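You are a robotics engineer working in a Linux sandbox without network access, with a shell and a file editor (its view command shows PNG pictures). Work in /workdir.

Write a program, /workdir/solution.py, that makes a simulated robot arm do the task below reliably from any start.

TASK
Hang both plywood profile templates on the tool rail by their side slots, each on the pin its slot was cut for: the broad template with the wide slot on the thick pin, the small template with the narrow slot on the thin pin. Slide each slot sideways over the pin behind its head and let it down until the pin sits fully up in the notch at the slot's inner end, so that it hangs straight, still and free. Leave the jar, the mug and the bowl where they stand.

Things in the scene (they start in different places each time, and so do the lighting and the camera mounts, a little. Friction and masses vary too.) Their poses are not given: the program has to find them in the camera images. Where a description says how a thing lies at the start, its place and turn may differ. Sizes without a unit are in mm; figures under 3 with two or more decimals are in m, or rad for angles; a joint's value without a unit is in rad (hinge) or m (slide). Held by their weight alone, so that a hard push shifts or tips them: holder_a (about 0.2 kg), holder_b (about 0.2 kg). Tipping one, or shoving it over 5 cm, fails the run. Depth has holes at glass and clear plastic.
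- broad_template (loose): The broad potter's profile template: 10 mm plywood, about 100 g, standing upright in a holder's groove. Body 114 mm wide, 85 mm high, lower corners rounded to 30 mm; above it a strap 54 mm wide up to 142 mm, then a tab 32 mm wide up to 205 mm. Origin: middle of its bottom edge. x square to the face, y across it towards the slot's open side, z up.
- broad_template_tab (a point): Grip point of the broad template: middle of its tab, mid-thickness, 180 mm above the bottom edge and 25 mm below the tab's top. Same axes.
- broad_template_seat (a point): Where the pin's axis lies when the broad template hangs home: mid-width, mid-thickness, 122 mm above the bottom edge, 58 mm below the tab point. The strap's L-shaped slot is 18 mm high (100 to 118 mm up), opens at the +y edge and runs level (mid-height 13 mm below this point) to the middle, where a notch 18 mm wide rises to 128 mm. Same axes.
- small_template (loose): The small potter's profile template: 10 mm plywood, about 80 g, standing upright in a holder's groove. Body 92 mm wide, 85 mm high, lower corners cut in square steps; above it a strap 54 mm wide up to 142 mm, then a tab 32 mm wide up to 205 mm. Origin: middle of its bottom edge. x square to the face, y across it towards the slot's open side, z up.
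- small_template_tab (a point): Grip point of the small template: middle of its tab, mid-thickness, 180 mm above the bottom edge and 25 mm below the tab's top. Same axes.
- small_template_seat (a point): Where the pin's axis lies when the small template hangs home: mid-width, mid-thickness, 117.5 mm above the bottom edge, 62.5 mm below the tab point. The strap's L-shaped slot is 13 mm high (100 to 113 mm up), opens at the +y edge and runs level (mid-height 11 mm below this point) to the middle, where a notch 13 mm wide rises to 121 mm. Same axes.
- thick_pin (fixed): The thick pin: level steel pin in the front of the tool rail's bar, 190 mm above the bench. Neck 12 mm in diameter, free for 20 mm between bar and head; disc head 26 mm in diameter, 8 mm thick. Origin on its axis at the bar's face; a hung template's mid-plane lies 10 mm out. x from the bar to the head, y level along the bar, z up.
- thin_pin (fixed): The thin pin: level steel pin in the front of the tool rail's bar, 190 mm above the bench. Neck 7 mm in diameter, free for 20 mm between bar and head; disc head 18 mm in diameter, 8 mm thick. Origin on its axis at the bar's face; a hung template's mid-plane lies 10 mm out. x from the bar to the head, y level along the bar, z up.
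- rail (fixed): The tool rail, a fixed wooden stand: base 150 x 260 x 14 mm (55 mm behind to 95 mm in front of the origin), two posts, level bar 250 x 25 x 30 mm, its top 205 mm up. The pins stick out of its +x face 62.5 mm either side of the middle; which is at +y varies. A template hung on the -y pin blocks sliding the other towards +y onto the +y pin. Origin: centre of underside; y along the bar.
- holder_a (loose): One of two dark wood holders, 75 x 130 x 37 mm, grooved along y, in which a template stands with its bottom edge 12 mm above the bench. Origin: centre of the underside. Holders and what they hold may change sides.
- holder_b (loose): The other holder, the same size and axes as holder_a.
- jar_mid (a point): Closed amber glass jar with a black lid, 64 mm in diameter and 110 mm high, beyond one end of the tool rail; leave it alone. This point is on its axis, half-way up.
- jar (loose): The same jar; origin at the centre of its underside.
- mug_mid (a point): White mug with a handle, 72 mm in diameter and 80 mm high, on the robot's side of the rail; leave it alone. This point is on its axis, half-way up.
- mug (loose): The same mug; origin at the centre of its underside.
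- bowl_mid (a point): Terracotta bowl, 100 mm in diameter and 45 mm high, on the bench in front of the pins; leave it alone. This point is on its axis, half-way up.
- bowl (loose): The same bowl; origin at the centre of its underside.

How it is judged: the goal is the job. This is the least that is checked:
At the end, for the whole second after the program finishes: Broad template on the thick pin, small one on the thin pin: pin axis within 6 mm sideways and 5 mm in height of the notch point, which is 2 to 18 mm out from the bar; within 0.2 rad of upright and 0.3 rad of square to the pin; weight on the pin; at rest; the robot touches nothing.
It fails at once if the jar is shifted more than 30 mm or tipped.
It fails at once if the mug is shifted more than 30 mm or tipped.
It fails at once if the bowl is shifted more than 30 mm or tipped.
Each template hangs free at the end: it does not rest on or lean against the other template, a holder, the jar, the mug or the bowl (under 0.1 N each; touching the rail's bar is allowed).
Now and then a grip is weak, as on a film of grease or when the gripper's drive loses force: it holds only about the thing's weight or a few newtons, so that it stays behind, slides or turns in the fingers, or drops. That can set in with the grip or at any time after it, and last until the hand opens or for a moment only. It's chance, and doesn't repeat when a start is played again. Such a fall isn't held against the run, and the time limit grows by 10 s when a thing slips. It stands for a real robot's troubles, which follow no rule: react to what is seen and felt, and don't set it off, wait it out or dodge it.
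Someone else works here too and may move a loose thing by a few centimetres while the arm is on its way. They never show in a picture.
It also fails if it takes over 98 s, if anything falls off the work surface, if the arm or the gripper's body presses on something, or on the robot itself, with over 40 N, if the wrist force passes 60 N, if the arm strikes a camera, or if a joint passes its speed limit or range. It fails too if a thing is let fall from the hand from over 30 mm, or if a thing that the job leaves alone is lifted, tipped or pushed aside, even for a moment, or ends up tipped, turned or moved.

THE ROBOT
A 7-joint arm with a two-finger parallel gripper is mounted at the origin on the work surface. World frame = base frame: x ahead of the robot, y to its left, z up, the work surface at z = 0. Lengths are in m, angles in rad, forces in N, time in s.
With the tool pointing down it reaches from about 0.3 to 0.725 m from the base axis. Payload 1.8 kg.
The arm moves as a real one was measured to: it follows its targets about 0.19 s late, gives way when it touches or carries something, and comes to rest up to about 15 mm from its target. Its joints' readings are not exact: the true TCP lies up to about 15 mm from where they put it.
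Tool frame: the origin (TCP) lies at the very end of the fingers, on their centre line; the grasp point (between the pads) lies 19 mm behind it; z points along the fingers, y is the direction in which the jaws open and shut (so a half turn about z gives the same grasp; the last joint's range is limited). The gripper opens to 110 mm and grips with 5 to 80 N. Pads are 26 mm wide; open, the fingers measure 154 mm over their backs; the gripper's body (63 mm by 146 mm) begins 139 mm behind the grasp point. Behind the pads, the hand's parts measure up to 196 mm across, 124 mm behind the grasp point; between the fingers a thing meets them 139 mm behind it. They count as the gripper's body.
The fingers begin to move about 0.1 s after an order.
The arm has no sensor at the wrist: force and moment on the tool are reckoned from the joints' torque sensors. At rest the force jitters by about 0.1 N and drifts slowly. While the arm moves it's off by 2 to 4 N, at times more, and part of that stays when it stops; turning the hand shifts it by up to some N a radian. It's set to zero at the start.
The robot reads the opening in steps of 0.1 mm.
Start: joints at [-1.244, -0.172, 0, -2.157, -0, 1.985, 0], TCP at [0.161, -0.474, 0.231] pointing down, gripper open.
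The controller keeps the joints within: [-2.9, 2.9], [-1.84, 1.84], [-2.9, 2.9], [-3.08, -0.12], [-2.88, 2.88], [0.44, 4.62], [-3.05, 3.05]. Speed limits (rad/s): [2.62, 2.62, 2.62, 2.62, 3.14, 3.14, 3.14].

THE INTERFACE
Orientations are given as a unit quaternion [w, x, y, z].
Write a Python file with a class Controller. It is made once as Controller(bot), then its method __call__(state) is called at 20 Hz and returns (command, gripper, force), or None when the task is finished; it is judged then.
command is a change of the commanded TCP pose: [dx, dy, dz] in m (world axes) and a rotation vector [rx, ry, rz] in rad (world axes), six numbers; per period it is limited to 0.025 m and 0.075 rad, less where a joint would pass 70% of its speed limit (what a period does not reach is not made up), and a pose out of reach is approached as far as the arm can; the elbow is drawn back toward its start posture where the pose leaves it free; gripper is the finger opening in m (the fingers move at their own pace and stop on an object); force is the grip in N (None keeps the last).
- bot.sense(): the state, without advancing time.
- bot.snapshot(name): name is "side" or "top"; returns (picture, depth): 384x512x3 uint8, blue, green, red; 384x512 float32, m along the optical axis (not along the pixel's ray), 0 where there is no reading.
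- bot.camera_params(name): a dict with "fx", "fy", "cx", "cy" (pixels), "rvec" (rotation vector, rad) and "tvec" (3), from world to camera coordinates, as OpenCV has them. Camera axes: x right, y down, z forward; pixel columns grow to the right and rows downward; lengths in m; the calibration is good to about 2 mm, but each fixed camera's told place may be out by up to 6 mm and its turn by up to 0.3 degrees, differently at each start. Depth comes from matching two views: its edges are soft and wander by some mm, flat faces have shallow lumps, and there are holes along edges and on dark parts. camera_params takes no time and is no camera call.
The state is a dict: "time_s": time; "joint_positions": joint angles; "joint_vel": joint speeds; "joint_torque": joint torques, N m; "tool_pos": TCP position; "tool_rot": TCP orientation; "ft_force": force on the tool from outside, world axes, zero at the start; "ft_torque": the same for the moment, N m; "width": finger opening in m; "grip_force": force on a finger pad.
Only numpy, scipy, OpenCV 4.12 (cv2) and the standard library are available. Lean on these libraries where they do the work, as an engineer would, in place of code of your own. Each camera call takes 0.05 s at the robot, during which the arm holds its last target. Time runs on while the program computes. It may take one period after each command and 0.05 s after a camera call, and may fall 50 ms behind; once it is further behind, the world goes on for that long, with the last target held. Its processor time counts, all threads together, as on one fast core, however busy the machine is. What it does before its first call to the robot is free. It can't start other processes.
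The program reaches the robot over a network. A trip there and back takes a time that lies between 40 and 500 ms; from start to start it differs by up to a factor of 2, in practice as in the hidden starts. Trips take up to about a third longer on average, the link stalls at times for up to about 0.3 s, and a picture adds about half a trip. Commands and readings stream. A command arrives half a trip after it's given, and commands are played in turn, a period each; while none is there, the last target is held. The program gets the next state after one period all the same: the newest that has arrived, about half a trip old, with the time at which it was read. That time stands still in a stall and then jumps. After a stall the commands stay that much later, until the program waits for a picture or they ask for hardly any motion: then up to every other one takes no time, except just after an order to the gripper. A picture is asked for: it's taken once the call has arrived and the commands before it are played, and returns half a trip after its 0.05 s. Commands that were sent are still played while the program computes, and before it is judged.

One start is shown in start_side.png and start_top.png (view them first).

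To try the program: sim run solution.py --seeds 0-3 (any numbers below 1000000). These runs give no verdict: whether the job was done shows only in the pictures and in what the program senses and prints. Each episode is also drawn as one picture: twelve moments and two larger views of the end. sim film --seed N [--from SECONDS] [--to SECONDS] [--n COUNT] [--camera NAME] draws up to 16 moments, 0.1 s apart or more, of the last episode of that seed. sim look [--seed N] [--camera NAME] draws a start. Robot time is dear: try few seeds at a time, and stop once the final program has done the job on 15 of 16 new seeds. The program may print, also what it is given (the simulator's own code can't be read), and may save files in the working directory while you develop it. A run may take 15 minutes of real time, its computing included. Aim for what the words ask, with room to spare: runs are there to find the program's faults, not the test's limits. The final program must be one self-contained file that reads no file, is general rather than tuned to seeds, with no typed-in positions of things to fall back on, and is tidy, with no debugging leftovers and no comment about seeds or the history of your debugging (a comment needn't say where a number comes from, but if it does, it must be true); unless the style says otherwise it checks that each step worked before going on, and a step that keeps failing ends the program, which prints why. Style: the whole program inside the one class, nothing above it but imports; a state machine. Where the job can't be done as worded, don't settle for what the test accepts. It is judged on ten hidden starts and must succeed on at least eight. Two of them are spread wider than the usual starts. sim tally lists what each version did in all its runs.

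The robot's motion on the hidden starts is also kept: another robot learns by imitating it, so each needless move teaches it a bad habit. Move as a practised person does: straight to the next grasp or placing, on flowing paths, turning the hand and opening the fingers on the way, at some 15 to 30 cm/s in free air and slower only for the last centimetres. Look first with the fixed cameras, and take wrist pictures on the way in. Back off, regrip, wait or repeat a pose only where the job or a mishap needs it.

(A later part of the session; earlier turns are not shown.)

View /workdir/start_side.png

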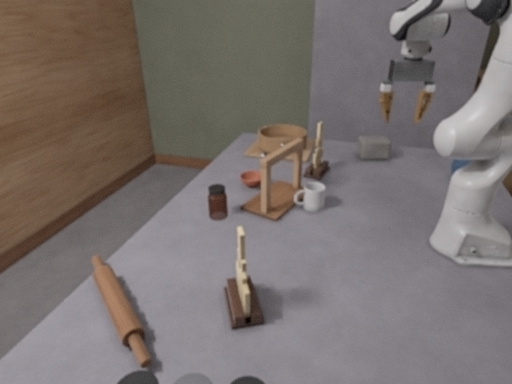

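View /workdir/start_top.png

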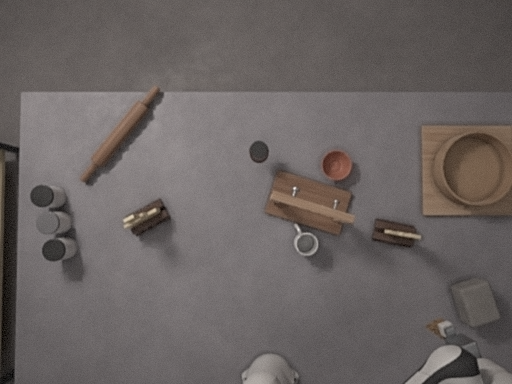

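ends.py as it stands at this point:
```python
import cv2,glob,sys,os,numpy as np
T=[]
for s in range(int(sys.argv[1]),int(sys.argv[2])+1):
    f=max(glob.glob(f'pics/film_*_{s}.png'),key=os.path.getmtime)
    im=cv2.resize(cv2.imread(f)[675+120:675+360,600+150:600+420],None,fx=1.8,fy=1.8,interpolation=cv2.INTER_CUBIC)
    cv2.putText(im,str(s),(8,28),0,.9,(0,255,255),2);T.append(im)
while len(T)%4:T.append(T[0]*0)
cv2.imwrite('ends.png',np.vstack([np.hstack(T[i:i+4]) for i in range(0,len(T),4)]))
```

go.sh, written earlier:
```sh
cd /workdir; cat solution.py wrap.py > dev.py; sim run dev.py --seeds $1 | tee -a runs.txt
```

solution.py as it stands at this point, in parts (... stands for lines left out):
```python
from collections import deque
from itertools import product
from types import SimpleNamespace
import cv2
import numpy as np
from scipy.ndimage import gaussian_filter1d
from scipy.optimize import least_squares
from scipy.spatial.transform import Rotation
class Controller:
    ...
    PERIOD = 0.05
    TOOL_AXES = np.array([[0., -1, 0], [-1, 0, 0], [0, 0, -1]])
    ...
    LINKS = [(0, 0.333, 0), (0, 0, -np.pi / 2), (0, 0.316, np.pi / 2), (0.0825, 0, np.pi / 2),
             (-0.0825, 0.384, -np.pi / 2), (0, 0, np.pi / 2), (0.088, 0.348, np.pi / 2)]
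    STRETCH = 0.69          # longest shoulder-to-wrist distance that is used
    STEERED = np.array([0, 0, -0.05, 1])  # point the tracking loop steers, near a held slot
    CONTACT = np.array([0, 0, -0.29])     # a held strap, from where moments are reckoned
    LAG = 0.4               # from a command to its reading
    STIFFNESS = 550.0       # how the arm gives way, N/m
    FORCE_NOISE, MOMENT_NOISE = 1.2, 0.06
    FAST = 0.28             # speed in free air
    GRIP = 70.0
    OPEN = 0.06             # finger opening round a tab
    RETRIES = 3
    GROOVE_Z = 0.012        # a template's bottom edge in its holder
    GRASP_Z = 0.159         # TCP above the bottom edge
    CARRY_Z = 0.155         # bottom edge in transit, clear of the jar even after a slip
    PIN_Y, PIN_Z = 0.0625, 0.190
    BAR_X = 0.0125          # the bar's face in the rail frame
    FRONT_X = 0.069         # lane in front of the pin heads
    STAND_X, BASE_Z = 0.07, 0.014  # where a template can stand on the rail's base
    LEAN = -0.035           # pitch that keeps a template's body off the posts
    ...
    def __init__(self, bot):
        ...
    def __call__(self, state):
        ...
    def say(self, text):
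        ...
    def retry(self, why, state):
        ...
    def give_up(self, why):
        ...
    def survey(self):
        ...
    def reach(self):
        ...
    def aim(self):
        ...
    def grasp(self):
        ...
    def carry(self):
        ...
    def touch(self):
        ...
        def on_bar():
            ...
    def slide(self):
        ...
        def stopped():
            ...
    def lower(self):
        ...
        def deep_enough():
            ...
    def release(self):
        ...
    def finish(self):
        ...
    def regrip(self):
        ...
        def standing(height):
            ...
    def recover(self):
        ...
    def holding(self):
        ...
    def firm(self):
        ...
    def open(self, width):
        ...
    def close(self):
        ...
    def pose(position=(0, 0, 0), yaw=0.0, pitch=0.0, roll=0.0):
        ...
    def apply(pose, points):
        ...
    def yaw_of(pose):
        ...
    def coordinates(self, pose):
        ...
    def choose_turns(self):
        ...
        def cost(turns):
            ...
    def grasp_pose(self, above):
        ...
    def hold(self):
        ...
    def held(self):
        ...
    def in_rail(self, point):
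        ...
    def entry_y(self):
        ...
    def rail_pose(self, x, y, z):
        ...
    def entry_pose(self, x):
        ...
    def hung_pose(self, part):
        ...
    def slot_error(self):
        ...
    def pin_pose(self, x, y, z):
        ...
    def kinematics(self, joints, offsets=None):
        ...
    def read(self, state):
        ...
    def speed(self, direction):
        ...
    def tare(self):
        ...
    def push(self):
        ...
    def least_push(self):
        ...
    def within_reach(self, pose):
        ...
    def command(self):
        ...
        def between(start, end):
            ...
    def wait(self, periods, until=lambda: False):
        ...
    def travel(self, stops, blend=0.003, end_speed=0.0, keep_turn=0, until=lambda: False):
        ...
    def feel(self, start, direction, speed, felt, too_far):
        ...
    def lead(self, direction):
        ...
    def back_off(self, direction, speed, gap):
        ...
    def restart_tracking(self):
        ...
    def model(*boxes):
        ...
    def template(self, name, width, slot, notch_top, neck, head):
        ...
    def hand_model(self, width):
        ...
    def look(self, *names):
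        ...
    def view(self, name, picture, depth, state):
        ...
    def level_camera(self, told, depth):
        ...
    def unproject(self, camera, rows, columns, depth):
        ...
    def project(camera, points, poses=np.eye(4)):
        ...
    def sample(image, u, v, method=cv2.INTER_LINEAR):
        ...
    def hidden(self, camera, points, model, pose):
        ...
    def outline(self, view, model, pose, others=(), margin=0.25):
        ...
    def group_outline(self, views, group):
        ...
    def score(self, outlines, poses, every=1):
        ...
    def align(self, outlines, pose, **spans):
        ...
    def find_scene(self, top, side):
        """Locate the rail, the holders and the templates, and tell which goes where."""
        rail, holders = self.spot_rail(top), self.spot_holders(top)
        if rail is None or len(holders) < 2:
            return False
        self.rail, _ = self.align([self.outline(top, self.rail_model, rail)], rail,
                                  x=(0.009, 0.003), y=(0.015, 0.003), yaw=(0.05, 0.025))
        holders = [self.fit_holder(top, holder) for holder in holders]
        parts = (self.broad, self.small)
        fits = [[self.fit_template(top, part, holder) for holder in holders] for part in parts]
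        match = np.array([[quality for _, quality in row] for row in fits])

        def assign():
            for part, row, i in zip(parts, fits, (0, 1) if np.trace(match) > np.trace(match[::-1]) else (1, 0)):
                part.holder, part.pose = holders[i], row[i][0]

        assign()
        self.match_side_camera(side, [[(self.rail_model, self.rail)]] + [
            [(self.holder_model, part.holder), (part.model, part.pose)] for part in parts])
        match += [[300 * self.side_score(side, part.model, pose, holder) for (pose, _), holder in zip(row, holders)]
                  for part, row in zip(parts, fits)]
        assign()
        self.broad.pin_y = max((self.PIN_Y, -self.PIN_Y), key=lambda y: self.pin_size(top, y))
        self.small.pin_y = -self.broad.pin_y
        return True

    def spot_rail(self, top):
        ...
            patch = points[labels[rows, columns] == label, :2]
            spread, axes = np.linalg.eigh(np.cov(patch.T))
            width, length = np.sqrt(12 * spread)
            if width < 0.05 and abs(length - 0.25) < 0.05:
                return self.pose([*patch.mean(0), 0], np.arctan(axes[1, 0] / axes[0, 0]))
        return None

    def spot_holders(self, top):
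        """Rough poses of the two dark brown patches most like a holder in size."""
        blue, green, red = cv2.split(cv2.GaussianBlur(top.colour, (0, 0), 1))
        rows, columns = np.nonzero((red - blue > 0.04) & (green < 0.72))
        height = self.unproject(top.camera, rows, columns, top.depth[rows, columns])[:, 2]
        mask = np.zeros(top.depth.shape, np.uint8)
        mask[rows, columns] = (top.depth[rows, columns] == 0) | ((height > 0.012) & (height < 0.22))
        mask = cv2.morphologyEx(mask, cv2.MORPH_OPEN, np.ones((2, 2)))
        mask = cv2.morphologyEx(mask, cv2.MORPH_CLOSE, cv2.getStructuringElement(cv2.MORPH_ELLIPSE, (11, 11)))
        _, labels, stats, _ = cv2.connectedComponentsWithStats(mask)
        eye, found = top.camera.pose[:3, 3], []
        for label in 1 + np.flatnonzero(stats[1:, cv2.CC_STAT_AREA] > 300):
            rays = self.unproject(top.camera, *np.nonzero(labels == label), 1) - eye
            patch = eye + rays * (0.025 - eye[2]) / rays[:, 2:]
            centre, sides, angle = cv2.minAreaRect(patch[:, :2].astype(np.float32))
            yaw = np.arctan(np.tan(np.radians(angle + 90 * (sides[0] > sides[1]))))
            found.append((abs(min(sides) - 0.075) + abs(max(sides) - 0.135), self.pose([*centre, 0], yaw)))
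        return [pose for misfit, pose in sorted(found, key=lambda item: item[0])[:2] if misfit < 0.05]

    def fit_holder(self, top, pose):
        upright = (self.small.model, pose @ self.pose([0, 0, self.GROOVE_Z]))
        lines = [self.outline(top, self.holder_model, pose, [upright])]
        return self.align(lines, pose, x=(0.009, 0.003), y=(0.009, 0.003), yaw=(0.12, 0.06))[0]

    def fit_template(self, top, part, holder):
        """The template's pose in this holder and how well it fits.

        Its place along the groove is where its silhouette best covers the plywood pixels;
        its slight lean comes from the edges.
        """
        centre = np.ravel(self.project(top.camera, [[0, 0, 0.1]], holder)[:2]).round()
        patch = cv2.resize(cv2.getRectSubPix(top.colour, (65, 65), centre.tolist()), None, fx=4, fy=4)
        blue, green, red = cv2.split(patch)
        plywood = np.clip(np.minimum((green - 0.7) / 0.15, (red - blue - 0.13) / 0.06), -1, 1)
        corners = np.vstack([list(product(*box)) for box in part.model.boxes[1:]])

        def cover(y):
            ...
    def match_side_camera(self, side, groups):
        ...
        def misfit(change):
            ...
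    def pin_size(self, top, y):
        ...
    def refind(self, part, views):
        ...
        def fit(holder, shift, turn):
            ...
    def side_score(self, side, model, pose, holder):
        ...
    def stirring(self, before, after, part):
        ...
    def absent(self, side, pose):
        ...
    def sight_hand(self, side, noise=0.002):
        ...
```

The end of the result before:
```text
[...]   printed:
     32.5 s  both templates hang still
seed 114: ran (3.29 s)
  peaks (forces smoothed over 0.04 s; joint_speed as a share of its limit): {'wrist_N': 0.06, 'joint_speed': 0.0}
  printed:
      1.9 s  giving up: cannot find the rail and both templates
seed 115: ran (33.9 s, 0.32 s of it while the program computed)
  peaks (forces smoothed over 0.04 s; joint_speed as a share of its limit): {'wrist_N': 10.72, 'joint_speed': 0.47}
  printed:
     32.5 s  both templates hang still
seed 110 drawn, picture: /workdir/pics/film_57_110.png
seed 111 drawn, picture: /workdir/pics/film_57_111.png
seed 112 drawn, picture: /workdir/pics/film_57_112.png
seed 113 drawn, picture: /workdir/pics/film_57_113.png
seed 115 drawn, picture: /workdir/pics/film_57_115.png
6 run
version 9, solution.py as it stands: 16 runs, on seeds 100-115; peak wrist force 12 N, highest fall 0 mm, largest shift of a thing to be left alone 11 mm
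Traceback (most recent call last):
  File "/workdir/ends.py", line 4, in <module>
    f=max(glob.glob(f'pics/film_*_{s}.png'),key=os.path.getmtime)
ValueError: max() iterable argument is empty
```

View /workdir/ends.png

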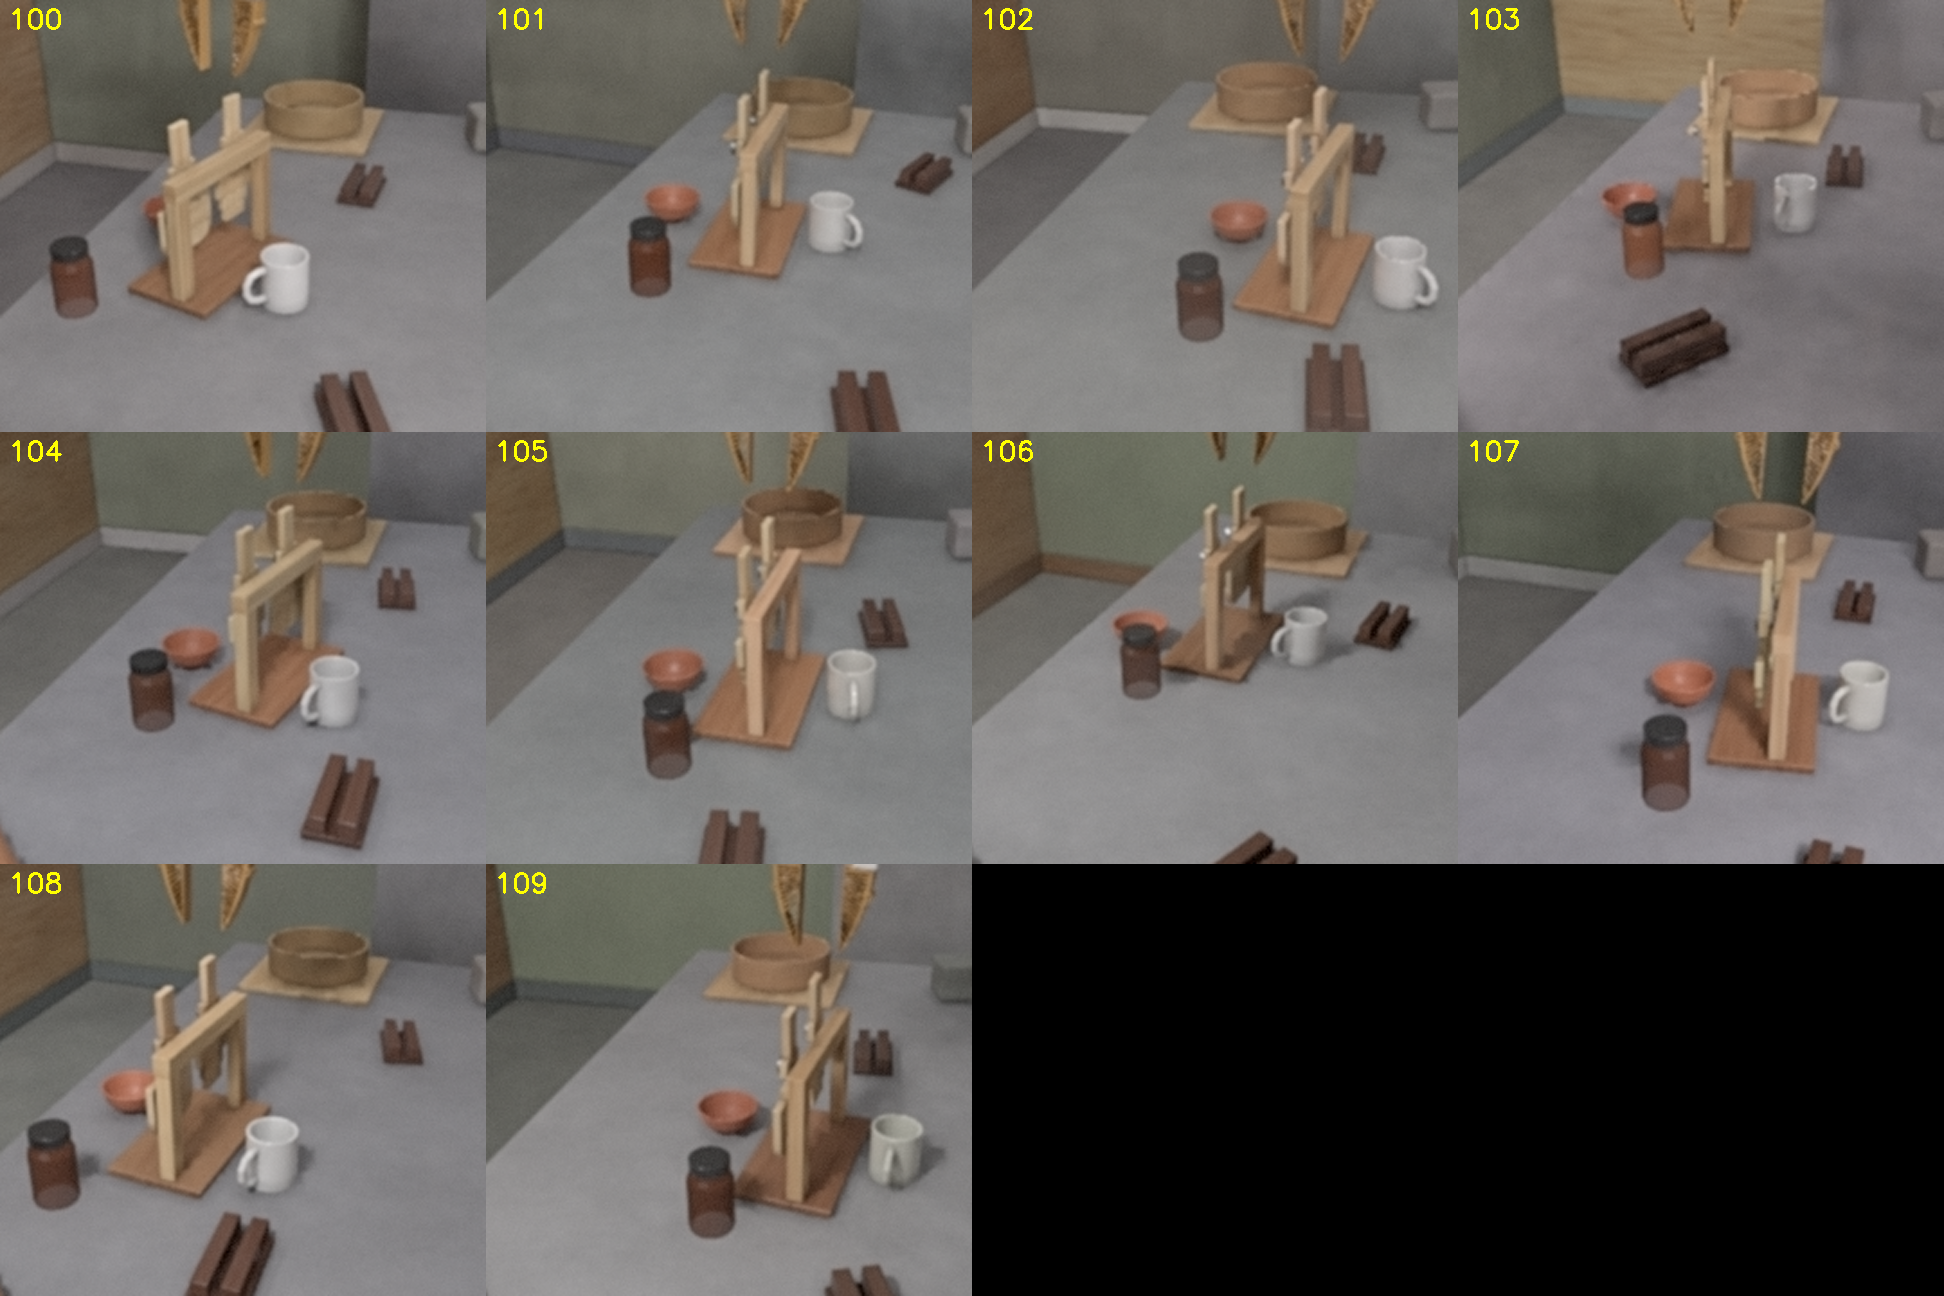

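```bash
cd /workdir && cat cap.py off.py; sim look --seed 114 --camera top; sed -i 's/^    f=max(glob.*/    g=glob.glob(f"pics\/film_*_{s}.png")\n    if not g: continue\n    f=max(g,key=os.path.getmtime)/' ends.py; python3 ends.py 110 115
```

View /workdir/ends.png

```text
import numpy as np, pickle, time, os
class Controller:
    def __init__(s, bot):
        s.bot=bot
    def __call__(s, st):
        d={'st':st}
        for n in ('top','side'):
            d[n+'_cam']=s.bot.camera_params(n)
            d[n]=[s.bot.snapshot(n) for _ in range(1)]
        k=len(os.listdir('/workdir/data'))
        pickle.dump(d,open('/workdir/data/c%d_%d.pkl'%(k,time.time_ns()%100000),'wb'))
        return None
import pickle,numpy as np,time,cv2,importlib,sys
from solution import Controller
np.set_printoptions(precision=2,suppress=True,linewidth=200)
class Bot:
    def __init__(s,d): s.d=d
    def camera_params(s,n): return s.d[n+'_cam']
    def snapshot(s,n): return s.d[n][0]
    def sense(s): return s.d['st']
def crop(c,v,items,ctr,h=45,f=4):
    u=np.ravel(c.project(v.camera,[ctr])[:2]).astype(int);u=np.clip(u,h,[512-h,384-h])
    im=cv2.resize(np.clip(v.colour*120,0,255).astype(np.uint8)[u[1]-h:u[1]+h,u[0]-h:u[0]+h],None,fx=f,fy=f,interpolation=cv2.INTER_CUBIC)
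    for m,p in items:
        l=c.outline(v,m,p,[i for i in items if i[0] is not m],margin=.25)
        for q in (np.c_[c.project(v.camera,l.points,p)[:2]]-u+h+.5)*f-.5: cv2.circle(im,tuple(int(round(a)) for a in q),1,(0,255,0),-1)
    return im
if __name__=='__main__':
  for s in range(16):
    d=pickle.load(open(f'data/s{s}.pkl','rb'));c=Controller(Bot(d));t=time.process_time();c(d['st']);t=time.process_time()-t
    V=[c.view(n,*d[n][0],d['st']) for n in('top','side')]
    fl=[]
    for p in(c.broad,c.small):
        a=c.fit_template(V,p,p.holder);l=c.lean;b=c.fit_template(V,p,p.holder@c.pose(yaw=np.pi));fl.append(np.r_[p.holder[1,3],a[1],(a[1]-b[1])*100,l*1e3])
    print(s,'t %.2f'%t,'pins',np.array([c.pin_size(V[0],y) for y in(.0625,-.0625)]),*fl,'cam',np.abs(c.camfit[:6]).max().round(1),c.camfit[6:])
picture: /workdir/pics/look_2.png
```

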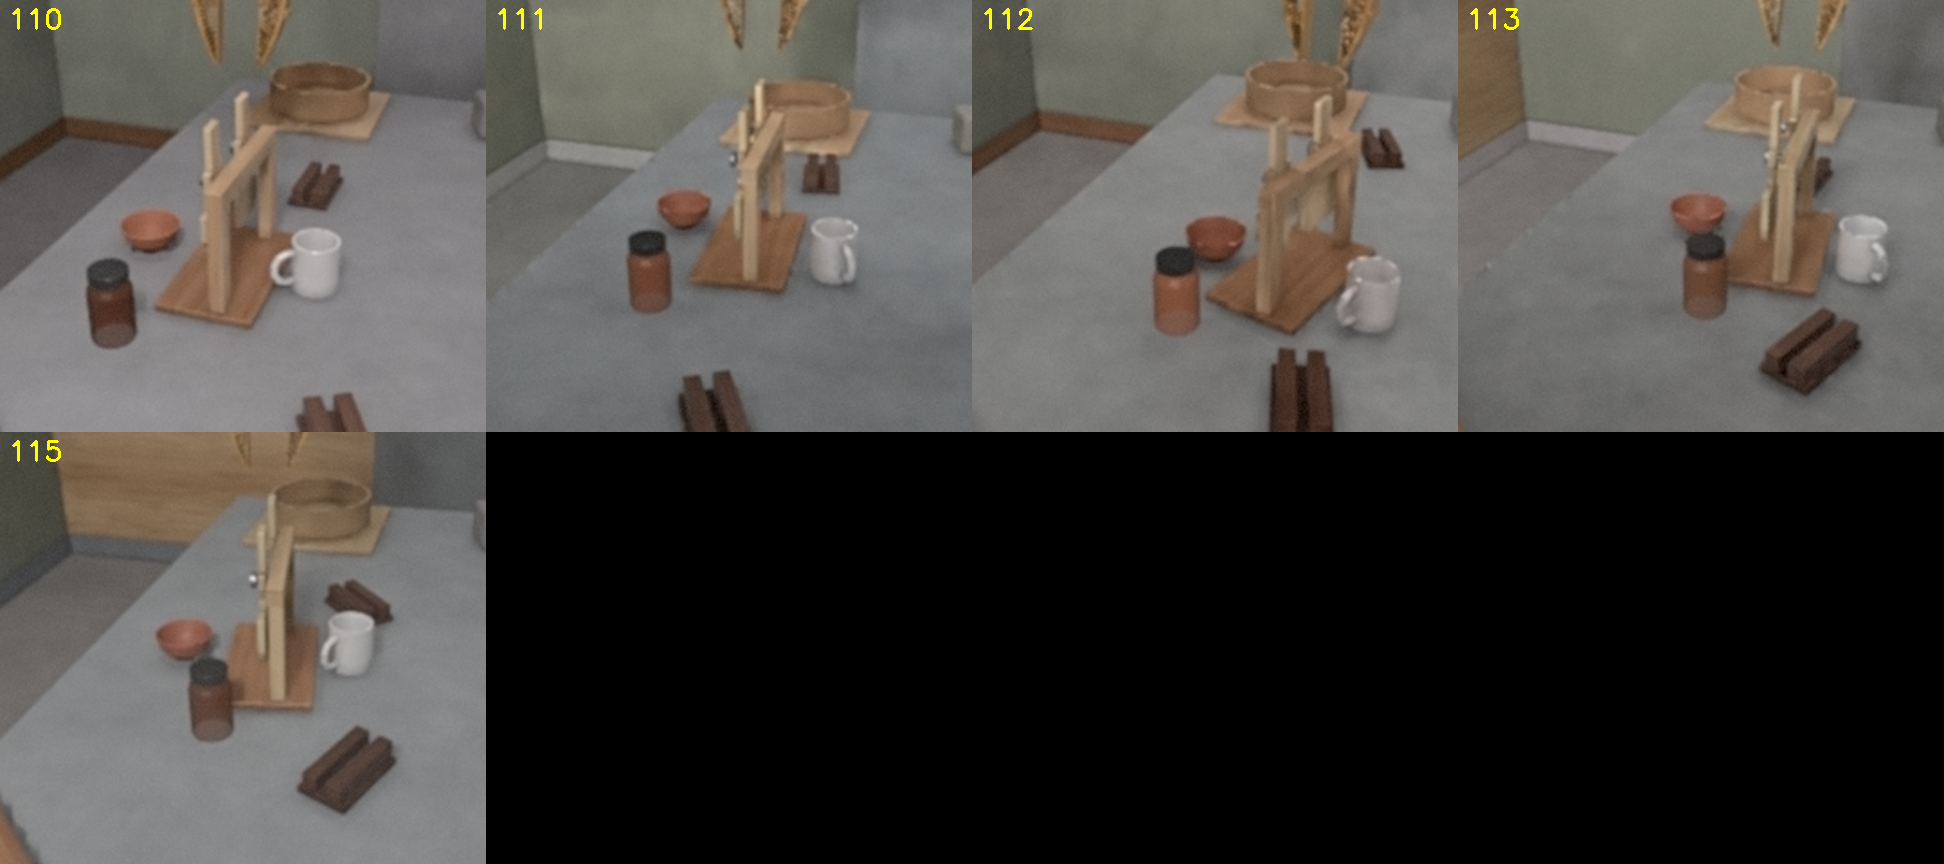

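View /workdir/pics/look_2.png

```bash
cd /workdir && sim run cap.py --seeds 114 && mv data/c*.pkl data/s114.pkl; ls data
```

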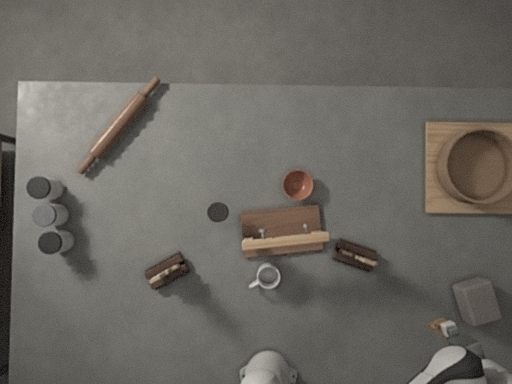

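```text
seed 114: ran (1.97 s)
  peaks (forces smoothed over 0.04 s; joint_speed as a share of its limit): {'wrist_N': 0.06, 'joint_speed': 0.0}
1 run
s0.pkl
s1.pkl
s10.pkl
s11.pkl
s114.pkl
s12.pkl
s13.pkl
s14.pkl
s15.pkl
s2.pkl
s3.pkl
s4.pkl
s5.pkl
s6.pkl
s7.pkl
s8.pkl
s9.pkl
```

```bash
cd /workdir && cp solution.py v9.py && python3 - <<'E'
s=open('solution.py').read()
a=s.index('    def spot_holders(self, top):');b=s.index('    def fit_holder(')
s=s[:a]+'''    def spot_holders(self, top):
        """Rough poses of the two best matches of a holder's dark brown rectangle on a map of the bench."""
        blue, green, red = cv2.split(cv2.GaussianBlur(top.colour, (0, 0), 1))
        rows, columns = np.nonzero((red - blue > 0.04) & (green < 0.72))
        height = self.unproject(top.camera, rows, columns, top.depth[rows, columns])[:, 2]
        mask = np.zeros(top.depth.shape, np.float32)
        mask[rows, columns] = (top.depth[rows, columns] == 0) | ((height > 0.012) & (height < 0.22))
        mask = cv2.morphologyEx(mask, cv2.MORPH_OPEN, np.ones((2, 2)))
        mask = cv2.morphologyEx(mask, cv2.MORPH_CLOSE, cv2.getStructuringElement(cv2.MORPH_ELLIPSE, (11, 11)))

        cell = 0.005
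        cells = np.stack(np.meshgrid(np.arange(0.1, 0.85, cell), np.arange(-0.8, 0.8, cell), 0.025), -1)[:, :, 0]
        u, v, _ = self.project(top.camera, cells.reshape(-1, 3))
        brown = self.sample(mask, u.reshape(cells.shape[:2]), v.reshape(cells.shape[:2]))
        brown[(np.abs(self.in_rail(cells)[..., :2] - [0.02, 0]) < [0.08, 0.135]).all(2)] = 0

        yaws = np.radians(np.arange(-84, 91, 6))
        window = np.stack(np.meshgrid(*[np.arange(-20, 21) * cell] * 2, 0), -1)[:, :, 0]
        matches = []
        for yaw in yaws:
            outside = (np.abs(window @ self.pose(yaw=yaw)[:3, :2]) - [0.0375, 0.065]).max(2)
            inner, ring = np.clip(0.5 - outside / cell, 0, 1), (outside > 0.003) & (outside < 0.018)
            matches.append(cv2.filter2D(brown, -1, inner / inner.sum() - ring / ring.sum()))
        matches, found = np.array(matches), []
        while len(found) < 2 and matches.max() > 0.5:
            turn, row, column = np.unravel_index(matches.argmax(), matches.shape)
            found.append(self.pose([*cells[row, column, :2], 0], yaws[turn]))
            matches[:, np.linalg.norm(cells - cells[row, column], axis=2) < 0.1] = 0
        return found

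'''+s[b:]
old=s[s.index('        rail, holders = self.spot_rail(top)'):s.index('        parts = (self.broad, self.small)\n        fits')]
s=s.replace(old,'''        rail = self.spot_rail(top)
        if rail is None:
            return False
        self.rail, _ = self.align([self.outline(top, self.rail_model, rail)], rail,
                                  x=(0.009, 0.003), y=(0.015, 0.003), yaw=(0.05, 0.025))
        holders = [self.fit_holder(top, holder) for holder in self.spot_holders(top)]
        if len(holders) < 2:
            return False
''')
open('solution.py','w').write(s)
E
cat > cmp.py <<'E'
from off import *
import v9,re
src=open('solution.py').read().replace("while len(found) < 2 and matches.max() > 0.5:","self.tops=[]\n        while len(found) < 3:\n            self.tops.append(matches.max())").replace("        return found\n","        return found[:2]\n")
ns={};exec(src,ns);ims=[]
for s in list(range(16))+[114]:
    d=pickle.load(open(f'data/s{s}.pkl','rb'));c=ns['Controller'](Bot(d));t=time.process_time();c(d['st']);t=time.process_time()-t
    o=v9.Controller(Bot(d));o.say=lambda t:None;o(d['st'])
    r=[]
    if s!=114:
      for p,q in((c.broad,o.broad),(c.small,o.small)):
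        m=np.linalg.inv(q.pose)@p.pose;r+=[m[0,3]*1e3,m[1,3]*1e3,c.yaw_of(m)*1e3]
    print(s,'t %.2f'%t,np.array(c.tops),np.round(r,1),[c.in_rail(p.holder[:3,3])[:2].round(2) for p in(c.broad,c.small)],c.broad.pin_y)
V=[c.view(n,*d[n][0],d['st']) for n in('top','side')]
cv2.imwrite('o.png',np.vstack([np.hstack([crop(c,v,[(c.holder_model,p.holder),(p.model,p.pose)],p.pose[:3,3]+[0,0,.1],h=55) for p in(c.broad,c.small)]+[crop(c,v,[(c.rail_model,c.rail)],c.rail[:3,3]+[0,0,.1],h=55)]) for v in V]))
E
python3 cmp.py
```

View /workdir/o.png

```text
0 t 0.54 [0.84 0.73 0.67] [ 0.  -0.2 -0.4  0.2  1.  -2.6] [array([-0.13, -0.26]), array([0.04, 0.36])] 0.0625
1 t 0.61 [0.9  0.88 0.4 ] [ 0.1 -0.2 -2.1 -0.  -0.1 -0.1] [array([-0.22,  0.25]), array([ 0.08, -0.48])] -0.0625
2 t 0.59 [0.97 0.93 0.32] [ 0.1  0.4 -4.9 -0.1  1.5  0.2] [array([-0.21,  0.4 ]), array([ 0.03, -0.31])] 0.0625
3 t 0.63 [0.83 0.72 0.59] [-0.  -0.1  2.1  0.   0.   4. ] [array([-0.01,  0.35]), array([-0.06, -0.29])] 0.0625
4 t 0.55 [0.89 0.75 0.57] [ 0.2 -0.4 -4.7 -0.1  1.   2. ] [array([-0.18,  0.32]), array([-0.14, -0.31])] -0.0625
5 t 0.64 [0.91 0.87 0.57] [ 0.2  1.6 -2.7  0.1  4.2 -1.6] [array([-0.16,  0.29]), array([-0.03, -0.3 ])] 0.0625
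6 t 0.59 [0.88 0.85 0.52] [ 0.1  4.3  1.1  0.  -0.1 -6. ] [array([-0.07,  0.26]), array([-0.05, -0.29])] 0.0625
7 t 0.60 [0.82 0.79 0.63] [ 0.  -1.8 -4.8 -0.1  0.2  0. ] [array([-0.01, -0.32]), array([-0.21,  0.3 ])] -0.0625
8 t 0.63 [0.93 0.92 0.61] [ 0.1 -1.9  7.1 -0.   2.8 -4. ] [array([-0.09,  0.38]), array([-0.15, -0.48])] -0.0625
9 t 0.62 [0.91 0.84 0.61] [-0.1 -1.4 -2.8  0.   0.2 -1.2] [array([-0.15, -0.31]), array([-0.2 ,  0.31])] -0.0625
10 t 0.60 [0.89 0.89 0.59] [ 0.2  0.7 -6.3 -0.   1.5  4.1] [array([-0.15,  0.26]), array([ 0.02, -0.28])] -0.0625
11 t 0.55 [0.89 0.87 0.61] [-0.1 -3.2 -0.6 -0.2  0.   4.1] [array([ 0.03, -0.37]), array([-0.09,  0.25])] -0.0625
12 t 0.61 [0.88 0.84 0.63] [ 0.2 -1.4  7.8  0.1  3.2  4. ] [array([ 0.  , -0.32]), array([-0.13,  0.27])] -0.0625
13 t 0.62 [0.86 0.84 0.53] [ 0.  -3.   0.5  0.  -0.1 -3.2] [array([-0.1 ,  0.43]), array([-0.01, -0.29])] 0.0625
14 t 0.57 [0.87 0.85 0.62] [-0.2 -4.4 -2.4  0.2  1.5  4.5] [array([-0.32, -0.4 ]), array([-0.08,  0.28])] 0.0625
15 t 0.60 [0.77 0.68 0.52] [-0.   1.4  5.5  0.   0.2  1.9] [array([ 0.07, -0.51]), array([-0.18,  0.34])] -0.0625
114 t 0.60 [0.93 0.84 0.57] [] [array([-0.09, -0.23]), array([-0.07,  0.38])] 0.0625
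```

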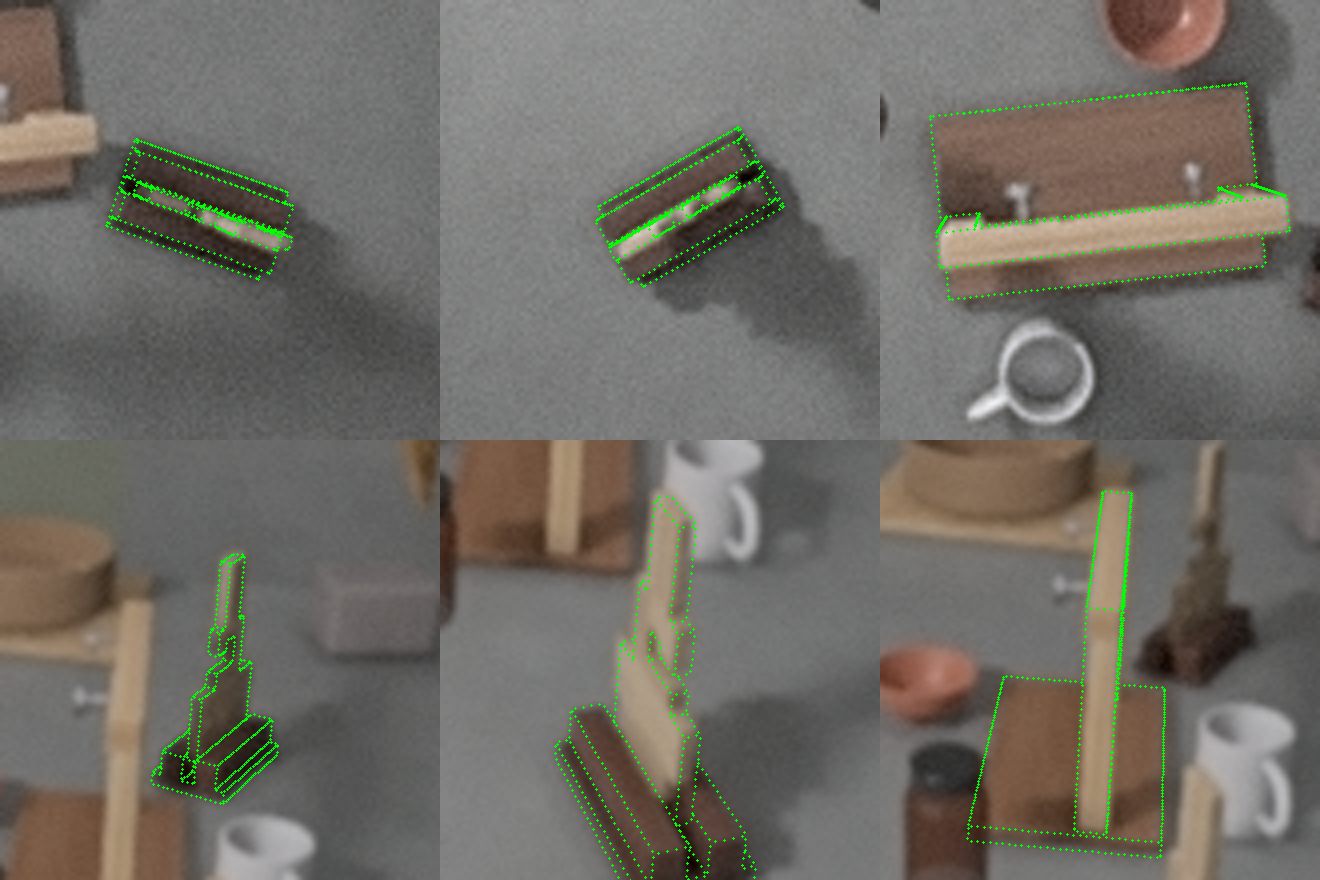

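```bash
cd /workdir && cat > cmp2.py <<'E'
from off import *
src=open('solution.py').read().replace("while len(found) < 2 and matches.max() > 0.5:","self.tops=[]\n        while len(found) < 4:\n            self.tops.append(matches.max())").replace("        return found\n","        self.cand=found\n        return found[:2]\n")
ns={};exec(src,ns)
for s in list(range(16))+[114]:
    d=pickle.load(open(f'data/s{s}.pkl','rb'));c=ns['Controller'](Bot(d));c(d['st']);top=c.view('top',*d['top'][0],d['st'])
    sc=[];col=[]
    for pose in c.cand:
        up=(c.small.model,pose@c.pose([0,0,.012]));t=time.process_time()
        sc.append(c.align([c.outline(top,c.holder_model,pose,[up])],pose,x=(.009,.003),y=(.009,.003),yaw=(.12,.06))[1]);t=time.process_time()-t
        u,v,_=c.project(top.camera,[[x,y,.037] for x in(-.025,-.018,.018,.025) for y in np.linspace(-.04,.04,9)],pose)
        b,g,r=np.median(c.sample(top.colour,u,v)[0],0);col.append(r-g)
    print(s,np.array(c.tops),np.array(sc),np.array(col),c.in_rail(c.cand[2][:3,3]),'%.3f'%t)
t=time.process_time();c.spot_holders(top);print(time.process_time()-t)
E
python3 cmp2.py
```

```text
0 [0.84 0.73 0.67 0.41] [0.51 0.48 0.28 0.31] [0.09 0.08 0.16 0.17] [-0.02 -0.69  0.  ] 0.005
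1 [0.9  0.88 0.4  0.37] [0.53 0.53 0.3  0.33] [0.1  0.11 0.29 0.14] [ 0.15 -0.01  0.  ] 0.004
2 [0.97 0.93 0.32 0.3 ] [0.54 0.5  0.35 0.23] [0.11 0.1  0.28 0.17] [0.15 0.02 0.  ] 0.005
3 [0.83 0.72 0.59 0.48] [0.48 0.52 0.22 0.33] [0.12 0.11 0.14 0.28] [ 0.16 -0.65  0.  ] 0.006
4 [0.89 0.75 0.57 0.33] [0.5  0.53 0.25 0.33] [0.12 0.13 0.16 0.29] [ 0.26 -0.5   0.  ] 0.004
5 [0.91 0.87 0.57 0.31] [0.52 0.56 0.29 0.31] [0.11 0.11 0.13 0.13] [ 0.21 -0.61  0.  ] 0.007
6 [0.88 0.85 0.52 0.51] [0.45 0.47 0.19 0.24] [0.08 0.07 0.13 0.11] [ 0.19 -0.69  0.  ] 0.005
7 [0.82 0.79 0.63 0.4 ] [0.55 0.55 0.21 0.18] [0.11 0.13 0.11 0.12] [ 0.17 -0.61  0.  ] 0.005
8 [0.93 0.92 0.61 0.4 ] [0.56 0.54 0.26 0.33] [0.12 0.14 0.09 0.2 ] [0.31 0.46 0.  ] 0.005
9 [0.91 0.84 0.61 0.46] [0.52 0.53 0.25 0.32] [0.11 0.13 0.15 0.3 ] [ 0.   -0.69  0.  ] 0.005
10 [0.89 0.89 0.59 0.46] [0.5  0.56 0.22 0.26] [0.08 0.08 0.14 0.14] [ 0.2 -0.6  0. ] 0.005
11 [0.89 0.87 0.61 0.39] [0.53 0.5  0.25 0.26] [0.1  0.11 0.17 0.18] [ 0.38 -0.58  0.  ] 0.004
12 [0.88 0.84 0.63 0.57] [0.52 0.5  0.23 0.26] [0.11 0.1  0.15 0.16] [ 0.25 -0.6   0.  ] 0.004
13 [0.86 0.84 0.53 0.49] [0.44 0.45 0.23 0.25] [0.1  0.1  0.14 0.16] [ 0.3  -0.52  0.  ] 0.004
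14 [0.87 0.85 0.62 0.59] [0.46 0.47 0.26 0.24] [0.09 0.09 0.1  0.12] [-0.21 -0.77  0.  ] 0.004
15 [0.77 0.68 0.52 0.41] [0.47 0.45 0.26 0.19] [0.06 0.1  0.15 0.16] [ 0.36 -0.63  0.  ] 0.003
114 [0.93 0.84 0.57 0.56] [0.52 0.47 0.22 0.24] [0.14 0.1  0.13 0.13] [ 0.16 -0.61  0.  ] 0.005
0.1153266189999993
```

```bash
cd /workdir && python3 - <<'E'
s=open('solution.py').read()
def r(a,b):
    global s
    assert s.count(a)==1,(a,s.count(a))
    s=s.replace(a,b)
r('''"""Rough poses of the two best matches of a holder's dark brown rectangle on a map of the bench."""''','''"""Rough poses where a holder's dark brown rectangle matches a map of the bench, the rail left out."""''')
r("while len(found) < 2 and matches.max() > 0.5:","while len(found) < 6 and matches.max() > 0.4:")
r('''        holders = [self.fit_holder(top, holder) for holder in self.spot_holders(top)]
''','''        candidates = sorted((self.fit_holder(top, pose) for pose in self.spot_holders(top)), key=lambda fit: -fit[1])
        holders = [pose for pose, score in candidates[:2] if score > 0.35]
''')
r("yaw=(0.12, 0.06))[0]","yaw=(0.12, 0.06))")
open('solution.py','w').write(s)
E
sed -i 's/^src=.*/src=open("solution.py").read()/; s/np.array(c.tops),//' cmp.py; python3 cmp.py; awk 'length>120{print FNR}' solution.py; sh go.sh 107,112,114; cat ts.py gs.py
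```

```text
0 t 0.67 [ 0.  -0.2 -0.4  0.2  1.  -2.6] [array([-0.13, -0.26]), array([0.04, 0.36])] 0.0625
1 t 0.59 [ 0.1 -0.2 -2.1 -0.  -0.1 -0.1] [array([-0.22,  0.25]), array([ 0.08, -0.48])] -0.0625
2 t 0.59 [ 0.1  0.4 -4.9 -0.1  1.5  0.2] [array([-0.21,  0.4 ]), array([ 0.03, -0.31])] 0.0625
3 t 0.64 [-0.  -0.1  2.1  0.   0.   4. ] [array([-0.01,  0.35]), array([-0.06, -0.29])] 0.0625
4 t 0.61 [ 0.2 -0.4 -4.7 -0.1  1.   2. ] [array([-0.18,  0.32]), array([-0.14, -0.31])] -0.0625
5 t 0.64 [ 0.2  1.6 -2.7  0.1  4.2 -1.6] [array([-0.16,  0.29]), array([-0.03, -0.3 ])] 0.0625
6 t 0.61 [ 0.1  4.3  1.1  0.  -0.1 -6. ] [array([-0.07,  0.26]), array([-0.05, -0.29])] 0.0625
7 t 0.61 [ 0.  -1.8 -4.8 -0.1  0.2  0. ] [array([-0.01, -0.32]), array([-0.21,  0.3 ])] -0.0625
8 t 0.59 [ 0.1 -1.9  7.1 -0.   2.8 -4. ] [array([-0.09,  0.38]), array([-0.15, -0.48])] -0.0625
9 t 0.54 [-0.1 -1.4 -2.8  0.   0.2 -1.2] [array([-0.15, -0.31]), array([-0.2 ,  0.31])] -0.0625
10 t 0.55 [ 0.2  0.7 -6.3 -0.   1.5  4.1] [array([-0.15,  0.26]), array([ 0.02, -0.28])] -0.0625
11 t 0.63 [-0.1 -3.2 -0.6 -0.2  0.   4.1] [array([ 0.03, -0.37]), array([-0.09,  0.25])] -0.0625
12 t 0.65 [ 0.2 -1.4  7.8  0.1  3.2  4. ] [array([ 0.  , -0.32]), array([-0.13,  0.27])] -0.0625
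13 t 0.61 [ 0.  -3.   0.5  0.  -0.1 -3.2] [array([-0.1 ,  0.43]), array([-0.01, -0.29])] 0.0625
14 t 0.62 [-0.2 -4.4 -2.4  0.2  1.5  4.5] [array([-0.32, -0.4 ]), array([-0.08,  0.28])] 0.0625
15 t 0.57 [-0.   1.4  5.5  0.   0.2  1.9] [array([ 0.07, -0.51]), array([-0.18,  0.34])] -0.0625
114 t 0.66 [] [array([-0.09, -0.23]), array([-0.07,  0.38])] 0.0625
seed 107: ran (32.1 s, 0.42 s of it while the program computed)
  peaks (forces smoothed over 0.04 s; joint_speed as a share of its limit): {'wrist_N': 8.88, 'joint_speed': 0.22}
  printed:
    LOG /workdir/logs/149998247.pkl
     30.7 s  both templates hang still
seed 112: ran (37.54 s, 0.6 s of it while the program computed)
  peaks (forces smoothed over 0.04 s; joint_speed as a share of its limit): {'wrist_N': 10.33, 'joint_speed': 0.37}
  printed:
    LOG /workdir/logs/110871435.pkl
     19.9 s  broad template: left behind in its holder
     36.1 s  both templates hang still
seed 114: ran (32.72 s, 0.44 s of it while the program computed)
  peaks (forces smoothed over 0.04 s; joint_speed as a share of its limit): {'wrist_N': 9.13, 'joint_speed': 0.34}
  printed:
    LOG /workdir/logs/128926391.pkl
     31.3 s  both templates hang still
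seed 107 drawn, picture: /workdir/pics/film_61_107.png
seed 112 drawn, picture: /workdir/pics/film_61_112.png
seed 114 drawn, picture: /workdir/pics/film_61_114.png
3 run
from rp import *
log,pics,mem=load(sys.argv[1]);P=[p for p in pics if p['phase']!='survey' and p['name']=='side']
phs=sys.argv[2].split(',');ev=int(sys.argv[3]);t0,t1=map(float,sys.argv[4:6])
c=restore(mem);fin=pickle.loads(mem);c.noise_fit=[np.eye(3)*.01,np.zeros(3)];c.wrenches.clear();prev=None;tared=0
np.set_printoptions(precision=1,floatmode='fixed',sign=' ')
R=c.rail[:3,:3]
for i,l in enumerate(log):
    c.read(l);c.hand=l['hand']
    if l['phase']!=prev: c.tare();prev=l['phase']
    if l['phase'] in phs and i%ev==0 and t0<l['time_s']<t1:
        rp_=c.in_rail(c.apply(c.pose(l['ref'][:3],*l['ref'][3:]),[0,0,-.05]));h=c.in_rail(c.apply(l['hand'],[0,0,-.05]))
        e=Rotation.from_matrix(R.T@l['hand'][:3,:3]@l['exp'][:3,:3].T@R).as_rotvec() if (Rotation:=__import__('scipy.spatial.transform',fromlist=['Rotation']).Rotation) else 0
        print('%.2f %-7s'%(l['time_s'],l['phase']),rp_*1e3,h*1e3,e*1e3,c.push(),l['ft_force']@R,'%.1f %.0f'%(l['width']*1e3,l['grip_force']))
from rp import *
import re
txt=open('runs.txt').read();L=re.findall(r'seed (\d+): .*?LOG /workdir/logs/(\d+)',txt,re.S)[-int(sys.argv[1]):]
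for s,n in L:
    log,_,_=load(n);w=[(l['time_s'],l['phase'],l['grip_force'],l['width']) for l in log if l['open']==0 and l['grip_force']<60 and l['phase'] not in('grasp',)]
    ev=[];
    for x in w:
        if ev and x[0]-ev[-1][-1][0]<.6: ev[-1].append(x)
        else: ev.append([x])
    print(s,n,['%.1f-%.1f %s-%s F%.0f w%.1f'%(e[0][0],e[-1][0],e[0][1],e[-1][1],np.median([x[2] for x in e]),e[-1][3]*1e3) for e in ev])
```

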